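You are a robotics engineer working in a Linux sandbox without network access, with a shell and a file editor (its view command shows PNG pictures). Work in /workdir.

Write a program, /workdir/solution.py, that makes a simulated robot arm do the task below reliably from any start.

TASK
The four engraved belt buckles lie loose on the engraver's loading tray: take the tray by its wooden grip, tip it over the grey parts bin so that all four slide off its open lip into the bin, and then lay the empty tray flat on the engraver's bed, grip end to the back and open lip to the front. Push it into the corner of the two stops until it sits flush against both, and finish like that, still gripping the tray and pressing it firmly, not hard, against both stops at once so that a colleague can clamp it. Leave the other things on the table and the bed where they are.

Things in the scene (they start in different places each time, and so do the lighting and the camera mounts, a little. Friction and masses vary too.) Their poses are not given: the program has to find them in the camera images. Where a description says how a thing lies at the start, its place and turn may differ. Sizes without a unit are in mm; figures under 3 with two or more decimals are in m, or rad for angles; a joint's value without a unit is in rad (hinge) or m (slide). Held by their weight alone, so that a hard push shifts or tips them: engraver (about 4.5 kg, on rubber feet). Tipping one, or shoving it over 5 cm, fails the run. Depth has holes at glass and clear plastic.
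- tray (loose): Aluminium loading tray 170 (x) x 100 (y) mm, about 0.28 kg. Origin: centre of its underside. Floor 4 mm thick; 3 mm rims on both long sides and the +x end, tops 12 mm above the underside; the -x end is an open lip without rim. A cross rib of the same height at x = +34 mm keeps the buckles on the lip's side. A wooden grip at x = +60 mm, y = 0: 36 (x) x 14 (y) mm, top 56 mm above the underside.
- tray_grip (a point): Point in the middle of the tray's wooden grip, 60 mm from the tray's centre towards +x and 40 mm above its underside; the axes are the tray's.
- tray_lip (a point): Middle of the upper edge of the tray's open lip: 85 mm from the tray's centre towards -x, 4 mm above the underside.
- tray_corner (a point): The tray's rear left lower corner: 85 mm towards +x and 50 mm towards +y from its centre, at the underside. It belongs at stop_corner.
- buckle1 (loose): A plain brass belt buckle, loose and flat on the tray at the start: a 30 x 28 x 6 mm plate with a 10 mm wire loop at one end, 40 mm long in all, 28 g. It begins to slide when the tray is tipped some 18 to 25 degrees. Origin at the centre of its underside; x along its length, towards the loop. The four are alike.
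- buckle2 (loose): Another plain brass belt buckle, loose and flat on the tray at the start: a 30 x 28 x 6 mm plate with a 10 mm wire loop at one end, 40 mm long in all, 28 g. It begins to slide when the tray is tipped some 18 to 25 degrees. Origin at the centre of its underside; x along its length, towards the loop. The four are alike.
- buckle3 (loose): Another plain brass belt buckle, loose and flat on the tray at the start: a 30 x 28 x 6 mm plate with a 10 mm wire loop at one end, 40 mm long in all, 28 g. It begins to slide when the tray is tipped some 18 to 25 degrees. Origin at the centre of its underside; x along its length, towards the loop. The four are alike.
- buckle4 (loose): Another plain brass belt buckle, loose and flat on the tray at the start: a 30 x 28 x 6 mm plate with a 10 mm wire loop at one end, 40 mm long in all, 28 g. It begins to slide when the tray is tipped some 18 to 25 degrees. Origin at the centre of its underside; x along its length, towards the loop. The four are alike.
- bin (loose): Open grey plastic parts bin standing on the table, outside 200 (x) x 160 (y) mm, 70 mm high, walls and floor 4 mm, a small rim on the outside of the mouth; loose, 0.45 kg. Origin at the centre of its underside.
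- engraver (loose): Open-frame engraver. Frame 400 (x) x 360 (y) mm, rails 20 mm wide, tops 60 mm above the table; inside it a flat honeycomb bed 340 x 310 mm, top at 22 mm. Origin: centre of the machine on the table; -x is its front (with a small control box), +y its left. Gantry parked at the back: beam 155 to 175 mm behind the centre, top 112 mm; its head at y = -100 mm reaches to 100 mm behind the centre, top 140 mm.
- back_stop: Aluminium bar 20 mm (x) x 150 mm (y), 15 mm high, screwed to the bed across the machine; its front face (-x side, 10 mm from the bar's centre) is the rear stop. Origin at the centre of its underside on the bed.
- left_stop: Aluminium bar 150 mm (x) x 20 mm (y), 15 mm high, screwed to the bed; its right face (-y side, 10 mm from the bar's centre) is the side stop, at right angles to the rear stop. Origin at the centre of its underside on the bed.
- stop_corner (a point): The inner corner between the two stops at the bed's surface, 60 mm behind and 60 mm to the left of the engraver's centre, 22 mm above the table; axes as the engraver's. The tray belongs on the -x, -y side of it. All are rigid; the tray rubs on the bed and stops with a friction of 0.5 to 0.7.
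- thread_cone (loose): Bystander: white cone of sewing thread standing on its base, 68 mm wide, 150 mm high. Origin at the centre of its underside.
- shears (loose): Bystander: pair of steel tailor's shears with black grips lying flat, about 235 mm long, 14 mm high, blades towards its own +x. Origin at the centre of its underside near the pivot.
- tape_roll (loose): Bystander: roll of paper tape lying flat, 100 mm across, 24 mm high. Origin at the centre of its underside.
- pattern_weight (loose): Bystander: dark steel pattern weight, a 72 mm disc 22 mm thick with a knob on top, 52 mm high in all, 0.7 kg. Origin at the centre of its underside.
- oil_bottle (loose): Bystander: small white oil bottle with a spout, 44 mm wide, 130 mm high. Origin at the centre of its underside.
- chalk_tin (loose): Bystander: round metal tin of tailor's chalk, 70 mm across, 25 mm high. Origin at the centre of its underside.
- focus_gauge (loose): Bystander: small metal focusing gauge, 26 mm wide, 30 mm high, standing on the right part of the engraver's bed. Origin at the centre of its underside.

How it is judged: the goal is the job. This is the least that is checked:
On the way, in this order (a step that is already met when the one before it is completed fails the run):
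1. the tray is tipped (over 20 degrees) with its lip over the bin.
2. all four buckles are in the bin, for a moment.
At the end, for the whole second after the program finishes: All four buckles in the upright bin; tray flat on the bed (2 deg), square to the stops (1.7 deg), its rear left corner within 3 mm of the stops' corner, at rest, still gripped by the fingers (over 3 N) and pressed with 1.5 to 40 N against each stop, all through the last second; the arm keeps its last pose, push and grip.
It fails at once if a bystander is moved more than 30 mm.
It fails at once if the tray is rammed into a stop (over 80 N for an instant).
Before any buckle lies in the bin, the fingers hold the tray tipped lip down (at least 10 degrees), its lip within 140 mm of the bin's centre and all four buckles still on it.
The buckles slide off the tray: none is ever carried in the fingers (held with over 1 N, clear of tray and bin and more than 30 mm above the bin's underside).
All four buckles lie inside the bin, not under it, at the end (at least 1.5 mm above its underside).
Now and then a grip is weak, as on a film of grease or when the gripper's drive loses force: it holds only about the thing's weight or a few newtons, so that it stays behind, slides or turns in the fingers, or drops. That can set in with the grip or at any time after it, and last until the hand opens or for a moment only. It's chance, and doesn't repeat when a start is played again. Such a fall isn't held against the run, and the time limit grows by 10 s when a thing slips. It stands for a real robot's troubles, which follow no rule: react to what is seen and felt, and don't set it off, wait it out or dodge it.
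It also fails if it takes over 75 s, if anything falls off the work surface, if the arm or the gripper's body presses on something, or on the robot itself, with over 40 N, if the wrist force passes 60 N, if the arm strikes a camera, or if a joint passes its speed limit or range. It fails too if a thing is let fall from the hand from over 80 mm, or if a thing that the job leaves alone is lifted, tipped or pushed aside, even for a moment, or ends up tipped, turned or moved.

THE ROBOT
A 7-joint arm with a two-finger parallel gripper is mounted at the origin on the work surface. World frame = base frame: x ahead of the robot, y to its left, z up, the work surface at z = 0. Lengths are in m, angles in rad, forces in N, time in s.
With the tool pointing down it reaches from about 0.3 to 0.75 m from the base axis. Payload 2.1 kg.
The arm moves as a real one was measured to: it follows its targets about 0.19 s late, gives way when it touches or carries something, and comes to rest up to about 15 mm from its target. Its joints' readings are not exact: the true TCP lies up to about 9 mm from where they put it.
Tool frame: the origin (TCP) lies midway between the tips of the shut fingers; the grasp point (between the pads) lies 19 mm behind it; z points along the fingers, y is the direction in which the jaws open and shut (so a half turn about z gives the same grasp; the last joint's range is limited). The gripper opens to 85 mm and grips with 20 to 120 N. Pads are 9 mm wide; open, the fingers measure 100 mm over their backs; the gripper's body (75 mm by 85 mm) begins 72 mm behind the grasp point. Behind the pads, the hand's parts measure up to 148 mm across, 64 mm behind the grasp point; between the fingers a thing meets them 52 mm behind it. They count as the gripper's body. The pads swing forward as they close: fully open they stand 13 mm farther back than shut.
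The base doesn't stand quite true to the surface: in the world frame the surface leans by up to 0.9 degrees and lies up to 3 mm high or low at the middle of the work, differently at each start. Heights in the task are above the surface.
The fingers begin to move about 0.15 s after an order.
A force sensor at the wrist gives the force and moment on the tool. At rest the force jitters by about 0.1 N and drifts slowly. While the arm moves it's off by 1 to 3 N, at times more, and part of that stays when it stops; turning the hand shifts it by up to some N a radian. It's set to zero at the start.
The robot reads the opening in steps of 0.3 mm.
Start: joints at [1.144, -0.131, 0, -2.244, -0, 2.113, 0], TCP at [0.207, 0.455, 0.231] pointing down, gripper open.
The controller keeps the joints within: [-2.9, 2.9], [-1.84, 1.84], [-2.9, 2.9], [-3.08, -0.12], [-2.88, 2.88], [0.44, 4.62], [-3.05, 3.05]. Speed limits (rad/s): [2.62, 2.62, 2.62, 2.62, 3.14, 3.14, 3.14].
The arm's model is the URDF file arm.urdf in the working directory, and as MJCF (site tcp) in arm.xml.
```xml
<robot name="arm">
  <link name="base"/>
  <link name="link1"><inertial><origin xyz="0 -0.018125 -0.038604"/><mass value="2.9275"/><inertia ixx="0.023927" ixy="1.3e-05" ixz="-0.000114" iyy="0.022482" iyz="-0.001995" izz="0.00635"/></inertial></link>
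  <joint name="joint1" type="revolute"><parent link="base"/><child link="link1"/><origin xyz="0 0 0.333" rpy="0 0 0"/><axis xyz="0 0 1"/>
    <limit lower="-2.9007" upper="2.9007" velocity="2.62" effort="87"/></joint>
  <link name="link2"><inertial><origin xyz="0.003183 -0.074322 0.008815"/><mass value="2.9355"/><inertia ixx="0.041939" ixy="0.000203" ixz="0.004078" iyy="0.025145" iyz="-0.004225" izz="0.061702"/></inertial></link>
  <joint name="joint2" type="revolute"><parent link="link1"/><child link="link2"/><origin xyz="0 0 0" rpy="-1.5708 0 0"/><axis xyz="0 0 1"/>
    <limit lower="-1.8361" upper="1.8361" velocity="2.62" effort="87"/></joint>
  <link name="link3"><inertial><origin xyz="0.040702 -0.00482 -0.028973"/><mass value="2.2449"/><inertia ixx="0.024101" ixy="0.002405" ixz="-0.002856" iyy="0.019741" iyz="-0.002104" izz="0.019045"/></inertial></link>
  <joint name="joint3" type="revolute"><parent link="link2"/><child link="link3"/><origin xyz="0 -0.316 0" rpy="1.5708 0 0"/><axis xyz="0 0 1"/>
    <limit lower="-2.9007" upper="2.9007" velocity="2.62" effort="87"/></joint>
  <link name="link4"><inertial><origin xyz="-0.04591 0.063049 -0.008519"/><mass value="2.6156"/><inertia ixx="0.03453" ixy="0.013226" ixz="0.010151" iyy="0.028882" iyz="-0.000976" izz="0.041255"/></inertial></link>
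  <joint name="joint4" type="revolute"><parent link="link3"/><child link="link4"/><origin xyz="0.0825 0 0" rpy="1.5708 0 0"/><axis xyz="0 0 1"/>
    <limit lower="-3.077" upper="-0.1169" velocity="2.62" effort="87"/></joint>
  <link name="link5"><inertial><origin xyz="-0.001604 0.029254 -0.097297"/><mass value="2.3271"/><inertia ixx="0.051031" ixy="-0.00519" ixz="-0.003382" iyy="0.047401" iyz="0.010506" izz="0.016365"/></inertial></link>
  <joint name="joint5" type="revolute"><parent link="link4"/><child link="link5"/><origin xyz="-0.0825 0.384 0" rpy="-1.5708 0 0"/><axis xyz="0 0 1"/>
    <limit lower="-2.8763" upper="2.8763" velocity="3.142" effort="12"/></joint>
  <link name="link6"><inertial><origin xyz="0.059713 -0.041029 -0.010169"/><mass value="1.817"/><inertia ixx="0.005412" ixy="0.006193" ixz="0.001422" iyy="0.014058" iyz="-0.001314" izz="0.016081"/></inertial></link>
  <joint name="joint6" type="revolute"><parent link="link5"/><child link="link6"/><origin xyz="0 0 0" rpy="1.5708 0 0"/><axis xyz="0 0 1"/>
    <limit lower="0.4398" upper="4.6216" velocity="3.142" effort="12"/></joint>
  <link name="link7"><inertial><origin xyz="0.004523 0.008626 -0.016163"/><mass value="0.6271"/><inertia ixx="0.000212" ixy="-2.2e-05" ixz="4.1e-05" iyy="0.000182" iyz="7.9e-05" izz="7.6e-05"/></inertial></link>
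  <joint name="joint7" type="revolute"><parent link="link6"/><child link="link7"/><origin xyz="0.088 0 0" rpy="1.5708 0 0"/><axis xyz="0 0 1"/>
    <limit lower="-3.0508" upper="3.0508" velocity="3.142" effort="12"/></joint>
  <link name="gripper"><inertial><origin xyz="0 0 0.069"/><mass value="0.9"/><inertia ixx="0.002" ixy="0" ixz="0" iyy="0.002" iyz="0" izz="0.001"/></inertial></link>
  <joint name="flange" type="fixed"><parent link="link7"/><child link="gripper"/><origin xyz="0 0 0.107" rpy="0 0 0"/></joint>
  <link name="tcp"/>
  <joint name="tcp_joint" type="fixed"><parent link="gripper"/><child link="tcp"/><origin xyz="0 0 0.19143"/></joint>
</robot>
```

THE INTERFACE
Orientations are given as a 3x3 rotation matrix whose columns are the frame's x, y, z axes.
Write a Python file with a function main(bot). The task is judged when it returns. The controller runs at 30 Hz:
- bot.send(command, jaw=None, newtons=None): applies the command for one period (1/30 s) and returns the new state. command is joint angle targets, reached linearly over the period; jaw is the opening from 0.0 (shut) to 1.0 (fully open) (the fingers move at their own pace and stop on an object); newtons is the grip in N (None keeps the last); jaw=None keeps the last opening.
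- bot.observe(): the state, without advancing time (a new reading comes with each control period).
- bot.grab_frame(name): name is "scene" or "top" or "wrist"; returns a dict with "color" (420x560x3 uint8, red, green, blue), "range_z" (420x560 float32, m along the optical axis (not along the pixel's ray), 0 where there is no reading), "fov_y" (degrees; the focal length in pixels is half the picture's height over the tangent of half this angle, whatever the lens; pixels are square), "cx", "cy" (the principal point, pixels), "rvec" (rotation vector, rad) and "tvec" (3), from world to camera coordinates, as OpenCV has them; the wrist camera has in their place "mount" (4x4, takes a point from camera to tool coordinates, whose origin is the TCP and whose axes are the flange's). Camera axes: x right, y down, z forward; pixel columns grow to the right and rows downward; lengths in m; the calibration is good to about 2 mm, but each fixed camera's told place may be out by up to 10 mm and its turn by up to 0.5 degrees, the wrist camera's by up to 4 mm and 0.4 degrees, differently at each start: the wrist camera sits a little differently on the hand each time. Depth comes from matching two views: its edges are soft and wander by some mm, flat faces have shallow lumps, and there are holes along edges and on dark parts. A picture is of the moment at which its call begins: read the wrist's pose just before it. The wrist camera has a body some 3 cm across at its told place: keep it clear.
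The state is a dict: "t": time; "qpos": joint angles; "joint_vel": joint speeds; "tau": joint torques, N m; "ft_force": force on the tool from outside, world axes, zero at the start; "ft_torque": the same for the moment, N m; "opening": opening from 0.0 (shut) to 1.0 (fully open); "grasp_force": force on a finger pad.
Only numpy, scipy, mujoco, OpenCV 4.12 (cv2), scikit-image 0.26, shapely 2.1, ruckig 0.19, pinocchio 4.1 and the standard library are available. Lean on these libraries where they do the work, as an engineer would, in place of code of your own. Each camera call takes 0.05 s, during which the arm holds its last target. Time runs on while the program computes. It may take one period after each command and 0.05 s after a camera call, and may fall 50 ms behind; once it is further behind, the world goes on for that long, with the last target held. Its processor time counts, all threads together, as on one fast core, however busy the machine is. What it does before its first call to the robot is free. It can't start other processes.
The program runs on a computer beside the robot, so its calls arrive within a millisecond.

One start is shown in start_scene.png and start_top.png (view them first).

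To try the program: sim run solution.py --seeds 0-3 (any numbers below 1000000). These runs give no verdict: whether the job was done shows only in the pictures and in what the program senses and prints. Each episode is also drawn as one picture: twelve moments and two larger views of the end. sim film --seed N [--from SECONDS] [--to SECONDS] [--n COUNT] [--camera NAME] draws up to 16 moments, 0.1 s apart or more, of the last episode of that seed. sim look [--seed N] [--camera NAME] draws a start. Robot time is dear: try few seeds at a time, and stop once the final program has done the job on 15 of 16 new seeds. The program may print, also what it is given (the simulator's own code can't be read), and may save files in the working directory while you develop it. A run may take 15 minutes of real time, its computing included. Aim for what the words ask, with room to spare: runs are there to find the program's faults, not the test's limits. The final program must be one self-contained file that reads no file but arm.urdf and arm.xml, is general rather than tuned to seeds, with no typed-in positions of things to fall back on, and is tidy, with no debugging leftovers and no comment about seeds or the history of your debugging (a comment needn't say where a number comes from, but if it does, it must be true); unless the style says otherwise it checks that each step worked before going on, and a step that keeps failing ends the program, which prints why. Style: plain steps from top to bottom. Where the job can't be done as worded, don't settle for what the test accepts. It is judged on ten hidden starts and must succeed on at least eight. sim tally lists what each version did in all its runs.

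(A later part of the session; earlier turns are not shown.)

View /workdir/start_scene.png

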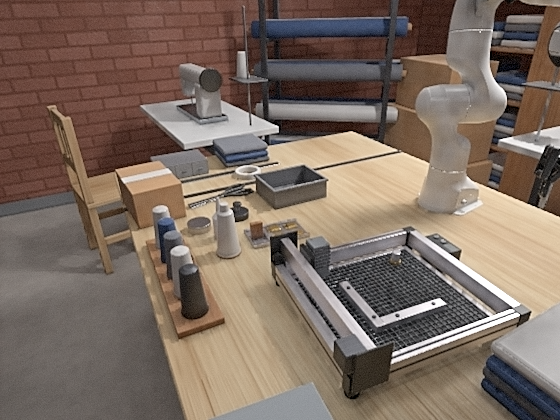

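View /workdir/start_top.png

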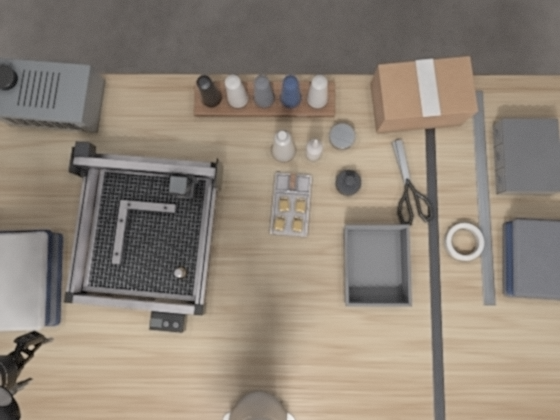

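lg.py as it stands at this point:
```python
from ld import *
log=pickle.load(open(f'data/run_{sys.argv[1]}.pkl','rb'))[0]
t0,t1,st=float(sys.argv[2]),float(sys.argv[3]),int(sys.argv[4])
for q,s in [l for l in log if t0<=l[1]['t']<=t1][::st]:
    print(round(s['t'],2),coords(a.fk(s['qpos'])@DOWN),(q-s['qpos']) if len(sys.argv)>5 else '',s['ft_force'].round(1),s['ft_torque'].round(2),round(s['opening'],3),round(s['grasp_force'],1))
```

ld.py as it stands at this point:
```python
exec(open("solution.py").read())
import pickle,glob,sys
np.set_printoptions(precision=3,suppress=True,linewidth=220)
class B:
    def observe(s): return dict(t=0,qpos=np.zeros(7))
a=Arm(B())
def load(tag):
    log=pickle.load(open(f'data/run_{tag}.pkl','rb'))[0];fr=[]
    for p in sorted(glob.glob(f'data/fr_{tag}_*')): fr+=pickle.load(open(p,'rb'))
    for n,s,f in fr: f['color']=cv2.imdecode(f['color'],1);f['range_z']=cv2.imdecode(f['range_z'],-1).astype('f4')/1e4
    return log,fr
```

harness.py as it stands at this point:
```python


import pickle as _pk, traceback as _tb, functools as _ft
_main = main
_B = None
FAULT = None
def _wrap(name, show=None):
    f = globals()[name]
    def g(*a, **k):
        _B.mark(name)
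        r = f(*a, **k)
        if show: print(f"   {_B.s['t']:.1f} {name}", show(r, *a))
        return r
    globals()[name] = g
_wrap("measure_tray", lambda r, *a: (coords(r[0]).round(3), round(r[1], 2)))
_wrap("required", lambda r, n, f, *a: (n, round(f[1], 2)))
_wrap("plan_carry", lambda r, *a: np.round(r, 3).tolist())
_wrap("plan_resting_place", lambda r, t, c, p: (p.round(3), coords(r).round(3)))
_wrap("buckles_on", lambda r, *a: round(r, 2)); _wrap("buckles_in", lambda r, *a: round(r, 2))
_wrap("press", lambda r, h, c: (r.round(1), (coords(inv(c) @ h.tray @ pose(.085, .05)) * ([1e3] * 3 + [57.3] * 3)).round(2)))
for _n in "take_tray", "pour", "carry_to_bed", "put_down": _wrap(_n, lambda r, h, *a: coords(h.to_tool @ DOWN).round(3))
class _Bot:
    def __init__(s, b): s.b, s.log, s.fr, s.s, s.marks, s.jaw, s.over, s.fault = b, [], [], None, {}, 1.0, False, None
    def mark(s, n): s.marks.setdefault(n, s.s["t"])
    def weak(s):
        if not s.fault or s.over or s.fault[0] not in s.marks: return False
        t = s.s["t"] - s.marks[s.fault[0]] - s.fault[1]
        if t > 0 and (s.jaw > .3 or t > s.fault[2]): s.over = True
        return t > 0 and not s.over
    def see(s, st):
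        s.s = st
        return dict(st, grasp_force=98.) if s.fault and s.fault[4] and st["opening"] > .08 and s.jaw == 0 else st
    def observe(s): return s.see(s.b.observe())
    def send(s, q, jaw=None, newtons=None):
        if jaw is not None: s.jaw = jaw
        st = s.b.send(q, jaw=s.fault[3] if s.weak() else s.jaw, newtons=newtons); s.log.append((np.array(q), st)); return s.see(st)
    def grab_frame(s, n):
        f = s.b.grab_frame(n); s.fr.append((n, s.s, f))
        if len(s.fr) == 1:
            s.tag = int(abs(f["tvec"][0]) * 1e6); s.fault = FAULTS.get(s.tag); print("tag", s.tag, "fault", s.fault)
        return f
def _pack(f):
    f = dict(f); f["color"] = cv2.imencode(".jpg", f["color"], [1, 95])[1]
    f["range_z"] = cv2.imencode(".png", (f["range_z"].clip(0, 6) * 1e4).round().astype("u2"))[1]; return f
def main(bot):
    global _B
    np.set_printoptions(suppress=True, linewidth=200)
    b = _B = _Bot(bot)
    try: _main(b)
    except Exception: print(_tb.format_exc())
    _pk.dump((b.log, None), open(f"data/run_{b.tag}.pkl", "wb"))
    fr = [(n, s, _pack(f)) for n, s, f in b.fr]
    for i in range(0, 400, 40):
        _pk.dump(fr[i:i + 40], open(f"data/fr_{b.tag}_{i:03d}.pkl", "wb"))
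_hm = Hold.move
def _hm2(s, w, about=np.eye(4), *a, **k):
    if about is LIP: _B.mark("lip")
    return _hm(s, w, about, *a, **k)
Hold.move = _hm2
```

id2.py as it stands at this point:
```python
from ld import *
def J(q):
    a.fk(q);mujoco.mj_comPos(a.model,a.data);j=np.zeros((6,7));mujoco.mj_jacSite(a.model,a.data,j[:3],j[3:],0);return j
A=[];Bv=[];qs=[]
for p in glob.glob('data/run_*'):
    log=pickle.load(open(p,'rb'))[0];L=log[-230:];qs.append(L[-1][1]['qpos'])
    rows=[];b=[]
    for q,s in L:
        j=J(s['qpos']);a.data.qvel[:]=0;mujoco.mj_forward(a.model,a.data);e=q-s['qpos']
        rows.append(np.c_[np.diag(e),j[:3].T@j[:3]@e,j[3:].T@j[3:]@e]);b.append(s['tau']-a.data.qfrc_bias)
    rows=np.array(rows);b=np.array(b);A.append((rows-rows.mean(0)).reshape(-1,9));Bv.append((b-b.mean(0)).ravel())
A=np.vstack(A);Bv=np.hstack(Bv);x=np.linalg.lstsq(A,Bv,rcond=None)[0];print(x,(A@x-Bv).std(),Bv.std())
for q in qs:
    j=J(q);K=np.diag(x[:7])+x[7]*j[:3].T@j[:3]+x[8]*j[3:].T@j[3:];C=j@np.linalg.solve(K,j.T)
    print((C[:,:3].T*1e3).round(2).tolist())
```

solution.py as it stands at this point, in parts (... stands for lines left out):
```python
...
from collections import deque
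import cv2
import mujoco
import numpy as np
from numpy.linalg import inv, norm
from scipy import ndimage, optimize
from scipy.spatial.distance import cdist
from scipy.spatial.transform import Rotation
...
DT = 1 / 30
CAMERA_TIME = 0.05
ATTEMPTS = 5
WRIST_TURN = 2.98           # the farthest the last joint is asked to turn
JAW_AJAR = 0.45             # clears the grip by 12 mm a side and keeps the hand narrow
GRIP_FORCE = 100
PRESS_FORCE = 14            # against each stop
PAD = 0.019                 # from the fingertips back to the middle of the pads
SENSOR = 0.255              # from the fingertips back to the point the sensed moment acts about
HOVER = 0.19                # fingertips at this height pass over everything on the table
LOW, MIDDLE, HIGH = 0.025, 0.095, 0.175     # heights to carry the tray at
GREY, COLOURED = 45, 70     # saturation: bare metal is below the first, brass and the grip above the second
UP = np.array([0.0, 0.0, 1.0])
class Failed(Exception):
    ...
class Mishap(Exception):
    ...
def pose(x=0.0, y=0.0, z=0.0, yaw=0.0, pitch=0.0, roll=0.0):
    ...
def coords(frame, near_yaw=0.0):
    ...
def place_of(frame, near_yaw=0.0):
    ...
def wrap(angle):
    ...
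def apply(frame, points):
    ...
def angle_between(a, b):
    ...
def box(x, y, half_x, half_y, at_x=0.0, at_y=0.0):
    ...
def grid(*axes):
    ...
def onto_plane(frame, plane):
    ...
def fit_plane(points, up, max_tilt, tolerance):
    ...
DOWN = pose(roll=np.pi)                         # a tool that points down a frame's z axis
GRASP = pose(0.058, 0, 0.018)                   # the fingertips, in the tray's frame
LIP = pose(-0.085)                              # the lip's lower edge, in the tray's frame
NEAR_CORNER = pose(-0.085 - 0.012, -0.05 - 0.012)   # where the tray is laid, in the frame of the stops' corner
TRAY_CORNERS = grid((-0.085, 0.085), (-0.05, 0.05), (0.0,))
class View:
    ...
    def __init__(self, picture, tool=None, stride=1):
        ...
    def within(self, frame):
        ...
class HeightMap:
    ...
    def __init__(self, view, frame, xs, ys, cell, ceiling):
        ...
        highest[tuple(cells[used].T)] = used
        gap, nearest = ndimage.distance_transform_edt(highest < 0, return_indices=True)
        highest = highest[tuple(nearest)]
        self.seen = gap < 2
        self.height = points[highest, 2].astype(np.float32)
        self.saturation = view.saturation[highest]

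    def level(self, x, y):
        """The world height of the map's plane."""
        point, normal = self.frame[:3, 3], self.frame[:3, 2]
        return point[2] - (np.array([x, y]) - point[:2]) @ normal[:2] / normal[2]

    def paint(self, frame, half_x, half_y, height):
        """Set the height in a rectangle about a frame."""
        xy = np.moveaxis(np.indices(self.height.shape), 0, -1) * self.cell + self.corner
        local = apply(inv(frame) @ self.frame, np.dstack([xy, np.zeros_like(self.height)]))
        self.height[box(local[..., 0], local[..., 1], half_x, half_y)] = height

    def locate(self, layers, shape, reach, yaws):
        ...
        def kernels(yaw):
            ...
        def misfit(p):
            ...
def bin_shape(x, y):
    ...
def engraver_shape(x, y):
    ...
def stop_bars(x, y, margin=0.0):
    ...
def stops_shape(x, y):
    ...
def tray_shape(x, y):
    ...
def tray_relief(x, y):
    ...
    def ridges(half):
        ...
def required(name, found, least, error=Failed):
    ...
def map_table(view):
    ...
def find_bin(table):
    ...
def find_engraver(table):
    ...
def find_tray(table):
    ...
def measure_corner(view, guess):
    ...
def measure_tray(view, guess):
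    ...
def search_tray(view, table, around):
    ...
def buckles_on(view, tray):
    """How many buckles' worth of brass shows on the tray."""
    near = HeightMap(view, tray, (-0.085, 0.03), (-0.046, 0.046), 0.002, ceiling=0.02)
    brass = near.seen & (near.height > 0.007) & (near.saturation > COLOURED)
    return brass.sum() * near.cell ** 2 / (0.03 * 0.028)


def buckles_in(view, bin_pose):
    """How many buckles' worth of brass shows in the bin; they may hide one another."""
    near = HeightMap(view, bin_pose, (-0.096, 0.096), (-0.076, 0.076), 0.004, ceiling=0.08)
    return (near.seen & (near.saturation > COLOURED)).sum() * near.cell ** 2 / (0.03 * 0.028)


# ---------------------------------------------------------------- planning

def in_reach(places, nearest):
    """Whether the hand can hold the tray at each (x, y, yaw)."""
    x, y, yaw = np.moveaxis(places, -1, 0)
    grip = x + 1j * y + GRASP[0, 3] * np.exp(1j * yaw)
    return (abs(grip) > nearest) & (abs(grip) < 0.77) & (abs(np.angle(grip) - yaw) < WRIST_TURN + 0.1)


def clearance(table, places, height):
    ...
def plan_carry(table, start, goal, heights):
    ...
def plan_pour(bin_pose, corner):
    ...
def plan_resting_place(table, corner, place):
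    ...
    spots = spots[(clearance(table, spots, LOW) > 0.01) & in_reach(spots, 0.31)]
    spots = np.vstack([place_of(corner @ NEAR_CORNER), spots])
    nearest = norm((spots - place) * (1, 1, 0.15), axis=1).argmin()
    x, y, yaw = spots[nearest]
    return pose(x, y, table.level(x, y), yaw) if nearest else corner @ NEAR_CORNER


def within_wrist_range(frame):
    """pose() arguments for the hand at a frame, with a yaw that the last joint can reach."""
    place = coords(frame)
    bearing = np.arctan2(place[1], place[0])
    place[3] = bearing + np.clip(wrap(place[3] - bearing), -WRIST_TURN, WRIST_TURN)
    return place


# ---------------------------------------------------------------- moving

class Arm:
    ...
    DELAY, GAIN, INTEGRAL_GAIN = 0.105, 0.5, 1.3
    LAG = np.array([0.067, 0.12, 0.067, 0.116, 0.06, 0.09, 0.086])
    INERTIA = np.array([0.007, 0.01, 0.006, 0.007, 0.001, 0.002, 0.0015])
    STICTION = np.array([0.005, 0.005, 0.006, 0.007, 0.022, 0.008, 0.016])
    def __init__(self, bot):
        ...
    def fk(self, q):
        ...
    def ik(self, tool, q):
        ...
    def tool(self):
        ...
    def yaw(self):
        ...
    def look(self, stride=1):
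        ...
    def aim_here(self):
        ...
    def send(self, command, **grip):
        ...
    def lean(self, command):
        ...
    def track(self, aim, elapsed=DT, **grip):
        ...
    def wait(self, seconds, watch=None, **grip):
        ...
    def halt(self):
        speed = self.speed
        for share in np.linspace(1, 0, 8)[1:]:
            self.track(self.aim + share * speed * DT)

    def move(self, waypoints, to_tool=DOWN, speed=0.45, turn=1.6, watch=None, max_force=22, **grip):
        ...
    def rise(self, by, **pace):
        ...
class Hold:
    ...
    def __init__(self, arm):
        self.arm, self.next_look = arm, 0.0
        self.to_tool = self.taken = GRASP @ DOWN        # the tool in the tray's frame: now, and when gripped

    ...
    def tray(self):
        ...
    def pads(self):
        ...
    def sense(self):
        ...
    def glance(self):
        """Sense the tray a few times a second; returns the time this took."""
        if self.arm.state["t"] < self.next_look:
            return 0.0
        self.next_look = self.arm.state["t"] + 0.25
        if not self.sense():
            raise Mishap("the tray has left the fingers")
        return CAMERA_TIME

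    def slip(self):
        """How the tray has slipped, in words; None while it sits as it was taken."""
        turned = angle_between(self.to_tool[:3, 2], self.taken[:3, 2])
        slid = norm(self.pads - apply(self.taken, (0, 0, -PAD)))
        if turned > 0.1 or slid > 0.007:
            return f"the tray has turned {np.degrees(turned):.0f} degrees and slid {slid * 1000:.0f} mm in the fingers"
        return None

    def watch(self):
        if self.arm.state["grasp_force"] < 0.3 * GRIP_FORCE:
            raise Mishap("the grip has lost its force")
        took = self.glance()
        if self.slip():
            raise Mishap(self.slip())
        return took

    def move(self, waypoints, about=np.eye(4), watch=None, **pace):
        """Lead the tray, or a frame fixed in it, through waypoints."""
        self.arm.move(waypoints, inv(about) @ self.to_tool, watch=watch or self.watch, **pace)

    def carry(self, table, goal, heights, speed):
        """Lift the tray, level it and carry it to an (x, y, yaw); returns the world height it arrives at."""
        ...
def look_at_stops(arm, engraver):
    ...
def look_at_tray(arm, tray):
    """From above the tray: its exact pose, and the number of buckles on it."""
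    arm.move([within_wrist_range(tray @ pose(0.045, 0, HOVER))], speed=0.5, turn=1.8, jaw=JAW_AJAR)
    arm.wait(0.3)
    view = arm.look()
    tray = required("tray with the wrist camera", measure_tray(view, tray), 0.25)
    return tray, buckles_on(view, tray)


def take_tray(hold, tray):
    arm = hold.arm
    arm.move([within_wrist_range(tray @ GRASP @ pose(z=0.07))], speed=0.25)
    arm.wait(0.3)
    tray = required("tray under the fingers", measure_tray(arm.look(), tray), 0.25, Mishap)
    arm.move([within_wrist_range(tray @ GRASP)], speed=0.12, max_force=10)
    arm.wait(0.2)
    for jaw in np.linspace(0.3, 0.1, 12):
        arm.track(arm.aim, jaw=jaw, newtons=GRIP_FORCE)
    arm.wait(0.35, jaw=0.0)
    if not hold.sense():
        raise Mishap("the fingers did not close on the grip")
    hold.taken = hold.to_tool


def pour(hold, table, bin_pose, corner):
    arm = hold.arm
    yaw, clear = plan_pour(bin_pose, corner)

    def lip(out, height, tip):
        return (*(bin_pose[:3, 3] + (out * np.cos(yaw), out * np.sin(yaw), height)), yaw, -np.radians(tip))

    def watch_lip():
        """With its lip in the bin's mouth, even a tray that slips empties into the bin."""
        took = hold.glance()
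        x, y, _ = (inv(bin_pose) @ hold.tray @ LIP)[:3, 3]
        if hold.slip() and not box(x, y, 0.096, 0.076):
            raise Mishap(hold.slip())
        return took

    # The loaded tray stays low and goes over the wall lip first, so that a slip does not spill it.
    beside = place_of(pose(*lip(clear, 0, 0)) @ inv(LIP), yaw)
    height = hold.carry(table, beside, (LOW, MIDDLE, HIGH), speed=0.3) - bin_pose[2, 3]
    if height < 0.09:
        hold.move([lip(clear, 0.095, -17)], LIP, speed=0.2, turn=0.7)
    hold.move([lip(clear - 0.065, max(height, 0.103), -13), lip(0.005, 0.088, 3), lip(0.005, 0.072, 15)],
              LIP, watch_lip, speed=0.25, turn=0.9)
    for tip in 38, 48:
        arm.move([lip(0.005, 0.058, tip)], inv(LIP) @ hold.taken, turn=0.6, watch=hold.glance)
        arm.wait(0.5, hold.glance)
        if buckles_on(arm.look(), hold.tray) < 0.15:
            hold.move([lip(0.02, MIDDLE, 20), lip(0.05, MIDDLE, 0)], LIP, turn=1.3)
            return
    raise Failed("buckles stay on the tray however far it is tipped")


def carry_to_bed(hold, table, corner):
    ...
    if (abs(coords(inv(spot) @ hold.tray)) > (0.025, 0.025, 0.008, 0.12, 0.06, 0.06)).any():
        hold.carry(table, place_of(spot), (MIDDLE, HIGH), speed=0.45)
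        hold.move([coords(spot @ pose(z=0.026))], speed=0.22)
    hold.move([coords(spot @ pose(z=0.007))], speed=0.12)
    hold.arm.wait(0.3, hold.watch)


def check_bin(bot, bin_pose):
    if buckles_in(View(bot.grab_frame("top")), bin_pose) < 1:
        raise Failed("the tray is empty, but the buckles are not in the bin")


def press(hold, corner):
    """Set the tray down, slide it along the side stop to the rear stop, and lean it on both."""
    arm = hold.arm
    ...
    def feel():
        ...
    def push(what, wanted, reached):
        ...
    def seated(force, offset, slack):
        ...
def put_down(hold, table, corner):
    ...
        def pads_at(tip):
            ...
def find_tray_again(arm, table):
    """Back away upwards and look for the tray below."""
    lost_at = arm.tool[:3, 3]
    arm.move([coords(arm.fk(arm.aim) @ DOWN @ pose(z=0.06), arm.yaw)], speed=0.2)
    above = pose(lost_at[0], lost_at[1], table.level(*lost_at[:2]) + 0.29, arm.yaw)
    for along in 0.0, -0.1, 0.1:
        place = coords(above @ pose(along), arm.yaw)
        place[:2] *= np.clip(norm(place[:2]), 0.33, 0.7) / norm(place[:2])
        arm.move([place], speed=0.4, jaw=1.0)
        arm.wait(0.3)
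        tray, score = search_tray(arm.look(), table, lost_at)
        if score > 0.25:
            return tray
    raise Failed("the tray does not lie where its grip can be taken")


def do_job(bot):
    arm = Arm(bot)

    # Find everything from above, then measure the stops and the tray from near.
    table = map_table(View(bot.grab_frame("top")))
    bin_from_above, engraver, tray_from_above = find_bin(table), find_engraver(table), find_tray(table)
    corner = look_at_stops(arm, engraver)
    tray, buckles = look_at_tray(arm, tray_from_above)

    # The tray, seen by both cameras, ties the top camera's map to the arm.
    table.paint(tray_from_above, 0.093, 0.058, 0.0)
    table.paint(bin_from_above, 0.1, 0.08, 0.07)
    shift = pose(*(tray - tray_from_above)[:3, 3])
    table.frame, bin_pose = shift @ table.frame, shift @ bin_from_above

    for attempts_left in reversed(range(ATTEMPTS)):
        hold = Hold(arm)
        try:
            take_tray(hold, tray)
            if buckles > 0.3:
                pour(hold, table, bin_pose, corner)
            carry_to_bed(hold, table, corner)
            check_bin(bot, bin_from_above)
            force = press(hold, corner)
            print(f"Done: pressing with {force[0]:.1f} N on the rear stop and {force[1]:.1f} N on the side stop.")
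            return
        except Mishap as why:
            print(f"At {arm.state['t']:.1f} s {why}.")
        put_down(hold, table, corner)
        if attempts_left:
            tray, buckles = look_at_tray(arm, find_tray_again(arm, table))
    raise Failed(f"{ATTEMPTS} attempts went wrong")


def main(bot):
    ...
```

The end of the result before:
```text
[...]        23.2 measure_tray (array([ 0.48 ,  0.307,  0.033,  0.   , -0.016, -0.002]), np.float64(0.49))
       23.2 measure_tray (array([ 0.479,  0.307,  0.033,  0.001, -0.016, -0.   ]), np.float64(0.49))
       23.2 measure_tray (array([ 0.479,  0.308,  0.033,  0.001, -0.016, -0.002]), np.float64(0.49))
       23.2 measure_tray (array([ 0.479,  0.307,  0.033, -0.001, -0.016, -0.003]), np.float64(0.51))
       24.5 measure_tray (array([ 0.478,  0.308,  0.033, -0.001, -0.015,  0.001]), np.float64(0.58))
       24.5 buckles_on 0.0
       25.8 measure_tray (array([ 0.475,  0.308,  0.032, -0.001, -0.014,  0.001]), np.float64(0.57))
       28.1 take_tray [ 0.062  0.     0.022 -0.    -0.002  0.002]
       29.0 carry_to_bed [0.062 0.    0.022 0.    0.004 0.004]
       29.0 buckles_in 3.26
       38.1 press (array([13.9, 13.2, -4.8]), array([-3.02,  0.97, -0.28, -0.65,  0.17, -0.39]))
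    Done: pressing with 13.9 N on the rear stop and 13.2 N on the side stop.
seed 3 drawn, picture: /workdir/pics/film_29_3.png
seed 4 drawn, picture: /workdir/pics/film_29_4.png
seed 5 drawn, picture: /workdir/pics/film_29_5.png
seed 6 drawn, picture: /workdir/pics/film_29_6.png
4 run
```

```bash
cd /workdir; cat > ends.py <<'E'
import cv2,numpy as np,sys
o=[cv2.imread(p)[675:] for p in sys.argv[1:]]
o=[np.hstack([cv2.resize(i[:,:600],(400,300)),cv2.resize(i[40:370,640:1110],(427,300))]) for i in o]
if len(o)%2:o.append(o[0]*0)
cv2.imwrite('m.png',np.vstack([np.hstack(o[i:i+2]) for i in range(0,len(o),2)]))
E
python ends.py pics/film_25_{0,1,2,9}.png pics/film_29_{3,4,5,6}.png; sim film --seed 3 --from 9.8 --to 13.5 --n 12; python lg.py 100352 9.8 11.4 2
```

View /workdir/m.png

```text
picture: /workdir/pics/part_1_3.png
9.87 [ 0.384 -0.102  0.054  1.447  0.147 -0.005]  [ 0.2  0.2 -4. ] [ 0.52 -0.12  0.02] 0.127 97.8
9.93 [ 0.384 -0.1    0.058  1.446  0.18  -0.007]  [-0.2 -0.4 -3.8] [ 0.84 -0.23  0.04] 0.127 97.8
10.0 [ 0.382 -0.1    0.062  1.45   0.217 -0.006]  [-0.1  0.3 -4.8] [ 0.76 -0.14  0.02] 0.127 97.8
10.12 [ 0.38  -0.101  0.067  1.455  0.269 -0.003]  [-0.5  1.2 -4.2] [ 0.92 -0.13  0.  ] 0.127 97.8
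10.18 [ 0.38  -0.102  0.068  1.456  0.285 -0.003]  [-0.2  0.6 -4.3] [ 0.97 -0.14 -0.01] 0.127 97.8
10.25 [ 0.379 -0.103  0.069  1.456  0.293 -0.003]  [ 0.1  0.2 -4.4] [ 1.   -0.16 -0.  ] 0.127 97.8
10.37 [ 0.378 -0.105  0.069  1.451  0.294 -0.002]  [-0.5  0.1 -4.6] [ 0.95 -0.17  0.02] 0.127 97.8
10.43 [ 0.378 -0.106  0.069  1.449  0.293 -0.002]  [-0.5  0.9 -4.8] [ 1.09 -0.21  0.03] 0.127 97.8
10.5 [ 0.378 -0.109  0.069  1.442  0.292 -0.003]  [-1.   2.1 -4.2] [ 1.24 -0.2   0.01] 0.127 97.8
10.62 [ 0.377 -0.123  0.073  1.44   0.287 -0.003]  [-0.4 -1.3 -4.1] [ 0.38 -0.08  0.04] 0.161 4.5
10.68 [ 0.378 -0.134  0.078  1.442  0.283 -0.005]  [-1.1 -0.8 -4.4] [ 0.3  -0.02 -0.01] 0.161 3.9
10.75 [ 0.38  -0.144  0.083  1.445  0.27  -0.008]  [ 0.3  2.1 -3.7] [ 0.83 -0.06 -0.05] 0.161 6.5
10.87 [ 0.38  -0.161  0.09   1.45   0.247 -0.01 ]  [-0.2  1.5 -1.2] [ 0.92 -0.2  -0.02] 0.161 6.6
10.93 [ 0.379 -0.168  0.094  1.45   0.237 -0.012]  [0.1 0.6 0. ] [ 0.8  -0.17 -0.01] 0.161 6.2
11.0 [ 0.379 -0.173  0.095  1.45   0.231 -0.014]  [ 0.7  1.2 -0.5] [ 0.87 -0.23  0.01] 0.161 6.2
11.07 [ 0.378 -0.174  0.096  1.449  0.227 -0.014]  [ 0.4  1.5 -0.6] [ 0.89 -0.33  0.07] 0.161 6.4
11.18 [ 0.377 -0.174  0.095  1.451  0.226 -0.011]  [ 1.2  1.1 -2.2] [ 0.5  -0.52  0.08] 0.161 7.2
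11.25 [ 0.376 -0.173  0.094  1.453  0.226 -0.009]  [ 0.3  1.1 -2.5] [ 0.44 -0.47  0.1 ] 0.161 7.6
11.32 [ 0.376 -0.172  0.094  1.453  0.217 -0.007]  [-0.2  0.5 -2.8] [ 0.25 -0.32  0.06] 0.161 6.1
11.38 [ 0.375 -0.17   0.093  1.456  0.194 -0.004]  [ 0.3  0.7 -2.7] [ 0.24 -0.22  0.04] 0.161 5.4
```

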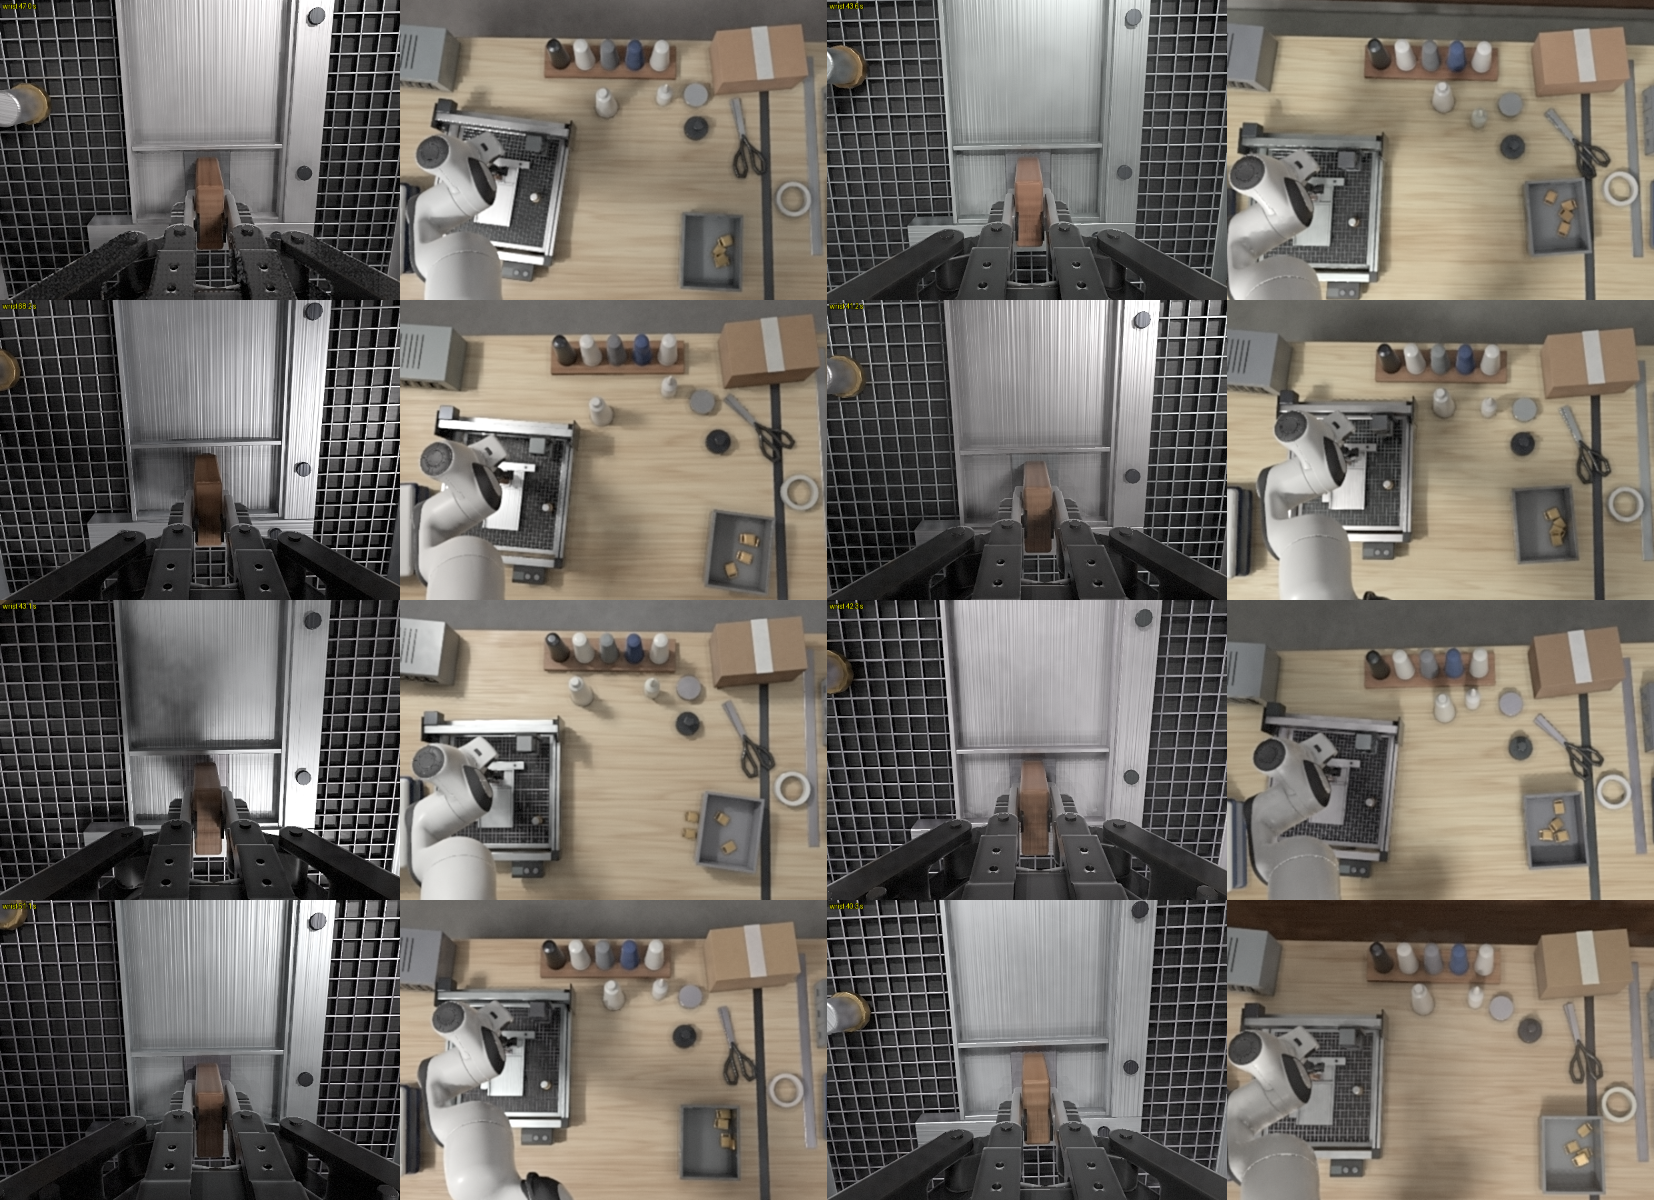

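```bash
cd /workdir; python - <<'E'
s=open('solution.py').read()
def rep(a,b):
    global s
    assert s.count(a)==1,(a,s.count(a)); s=s.replace(a,b)
a=s.index("def buckles_in(");b=s.index("# ---------------------------------------------------------------- planning")
s=s[:a]+'''def buckles_at_bin(view, bin_pose):
    """How many buckles' worth of brass shows in the bin, where they may hide one another, and around it."""
    near = HeightMap(view, bin_pose, (-0.2, 0.2), (-0.3, 0.3), 0.004, ceiling=0.2)
    x, y = np.moveaxis(near.xy, -1, 0)
    flat = near.seen & (near.height < 0.02) & ~box(x, y, 0.105, 0.085)
    inside = near.seen & box(x, y, 0.096, 0.076) & (near.saturation > COLOURED)
    around = ndimage.binary_opening(flat & (near.saturation > np.median(near.saturation[flat]) + 22), np.ones((4, 4)))
    return np.array([inside.sum(), around.sum()]) * near.cell ** 2 / BUCKLE_AREA


'''+s[b:]
rep("near.cell ** 2 / (0.03 * 0.028)","near.cell ** 2 / BUCKLE_AREA")
rep("UP = np","BUCKLE_AREA = 0.03 * 0.028\nUP = np")
rep("""    def level(self, x, y):""","""    @property
    def xy(self):
        return np.moveaxis(np.indices(self.height.shape), 0, -1) * self.cell + self.corner

    def level(self, x, y):""")
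rep("""        xy = np.moveaxis(np.indices(self.height.shape), 0, -1) * self.cell + self.corner
        local = apply(inv(frame) @ self.frame, np.dstack([xy,""","""        local = apply(inv(frame) @ self.frame, np.dstack([self.xy,""")
rep('''def check_bin(bot, bin_pose):
    if buckles_in(View(bot.grab_frame("top")), bin_pose) < 1:
        raise Failed("the tray is empty, but the buckles are not in the bin")''','''def check_bin(bot):
    """With the arm over the engraver, the top camera has a clear view of the bin."""
    view = View(bot.grab_frame("top"))
    inside, around = buckles_at_bin(view, find_bin(map_table(view)))
    if inside < 1 or (inside < 3.5 and around > 0.4):
        raise Failed("buckles have missed the bin, and they may not be picked up by hand")''')
rep("check_bin(bot, bin_from_above)","check_bin(bot)")
rep('''def within_wrist_range(frame):
    """pose() arguments for the hand at a frame, with a yaw that the last joint can reach."""
    place = coords(frame)
    bearing = np.arctan2(place[1], place[0])
    place[3] = bearing + np.clip(wrap(place[3] - bearing), -WRIST_TURN, WRIST_TURN)
    return place''','''def within_wrist_range(frame, near_yaw=None):
    """pose() arguments for the hand at a frame, with a yaw that the last joint can reach.

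    What is left of the turn, a few degrees at most, is made by the tray as the jaws close on it."""
    bearing = np.arctan2(frame[1, 3], frame[0, 3])
    place = coords(frame, bearing if near_yaw is None else near_yaw)
    place[3] = np.clip(place[3], bearing - WRIST_TURN, bearing + WRIST_TURN)
    return place''')
rep("pose(z=0.07))]","pose(z=0.07), arm.yaw)]");rep("within_wrist_range(tray @ GRASP)]","within_wrist_range(tray @ GRASP, arm.yaw)]")
rep("WRIST_TURN + 0.1)","WRIST_TURN + 0.04)")
rep('''        """Sense the tray a few times a second; returns the time this took."""
        if self.arm.state["t"] < self.next_look:
            return 0.0
        self.next_look = self.arm.state["t"] + 0.25
''','''        """Sense the tray a few times a second, and at once if the pads feel a change; returns the time it took."""
        now, squeeze = self.arm.state["t"], self.arm.state["grasp_force"]
        self.squeezes.append(squeeze)
        if now < self.last_look + (0.1 if np.ptp(self.squeezes) > 2 else 0.25):
            return 0.0
        self.last_look = now
''')
rep("self.arm, self.next_look = arm, 0.0","self.arm, self.last_look, self.squeezes = arm, 0.0, deque(maxlen=6)")
rep('''        took = hold.glance()
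        x, y, _ = (inv(bin_pose) @ hold.tray @ LIP)[:3, 3]
        if hold.slip() and not box(x, y, 0.096, 0.076):
            raise Mishap(hold.slip())
        return took
''','''        took = hold.glance()
        x, y, _ = (inv(bin_pose) @ hold.tray @ LIP)[:3, 3]
        if not box(x, y, 0.096, 0.076):
            hold.check()
        return took
''')
a=s.index("    def slip(self):");b=s.index("    def move(self, waypoints, about")
s=s[:a]+'''    def check(self):
        """Raise a Mishap unless the tray is held firmly and sits as it was taken."""
        turned = angle_between(self.to_tool[:3, 2], self.taken[:3, 2])
        slid = norm(self.pads - apply(self.taken, (0, 0, -PAD)))
        if turned > 0.1 or slid > 0.007:
            raise Mishap(f"the tray has turned {np.degrees(turned):.0f} degrees and slid {slid * 1000:.0f} mm")
        if self.arm.state["grasp_force"] < 0.3 * GRIP_FORCE:
            raise Mishap("the grip has lost its force")

    def watch(self):
        took = self.glance()
        self.check()
        return took

'''+s[b:]
rep('''        hold.move([lip(clear, 0.095, -17)], LIP, speed=0.2, turn=0.7)
    hold.move([lip(clear - 0.065, max(height, 0.103), -13), lip(0.005, 0.088, 3), lip(0.005, 0.072, 15)],
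              LIP, watch_lip, speed=0.25, turn=0.9)
''','''        hold.move([lip(clear, 0.085, -22)], LIP, speed=0.2, turn=0.7)
    hold.move([lip(clear - 0.055, max(height, 0.106), -22), lip(0.005, 0.09, 3), lip(0.005, 0.072, 15)],
              LIP, watch_lip, speed=0.15, turn=0.9)
''')
rep("np.linspace(1, 0, 8)[1:]","np.linspace(1, 0, 7)[1:]")
rep("if score > 0.25:","if score > 0.35:");s=s.replace("tray), 0.25","tray), 0.33")
open('solution.py','w').write(s)
h=open('harness.py').read().replace('_wrap("buckles_in", lambda r, *a: round(r, 2))','_wrap("buckles_at_bin", lambda r, *a: r.round(2))')
open('harness.py','w').write(h)
E
cat > t10.py <<'E'
from ld import *
for p in sorted(glob.glob('data/run_*')):
    tag=p[9:-4];log,fr=load(tag);t=[f for n,s,f in fr if n=='top'][-1];v=View(t);print(tag,buckles_at_bin(v,find_bin(map_table(v))))
E
python t10.py
for s in $(seq 20 59); do sim look --seed $s --camera top; done | awk '{print $2}' > looks.txt; python -c "
import cv2,numpy as np
im=[cv2.imread(p.strip())[90:350,190:430].copy() for p in open('looks.txt')]
for i,x in enumerate(im): cv2.putText(x,str(20+i),(5,250),0,.7,(0,0,255),2)
cv2.imwrite('m.png',np.vstack([np.hstack(im[i:i+8]) for i in range(0,40,8)]))"
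```

View /workdir/m.png

```text
100352 [1.467 2.324]
106045 [3.067 0.   ]
56833 [3.79 0.  ]
75690 [3.867 0.   ]
76491 [4.552 0.   ]
83109 [3.905 0.   ]
88199 [3.181 0.   ]
88741 [3.676 0.   ]
95431 [4.114 0.   ]
96688 [3.905 0.   ]
```

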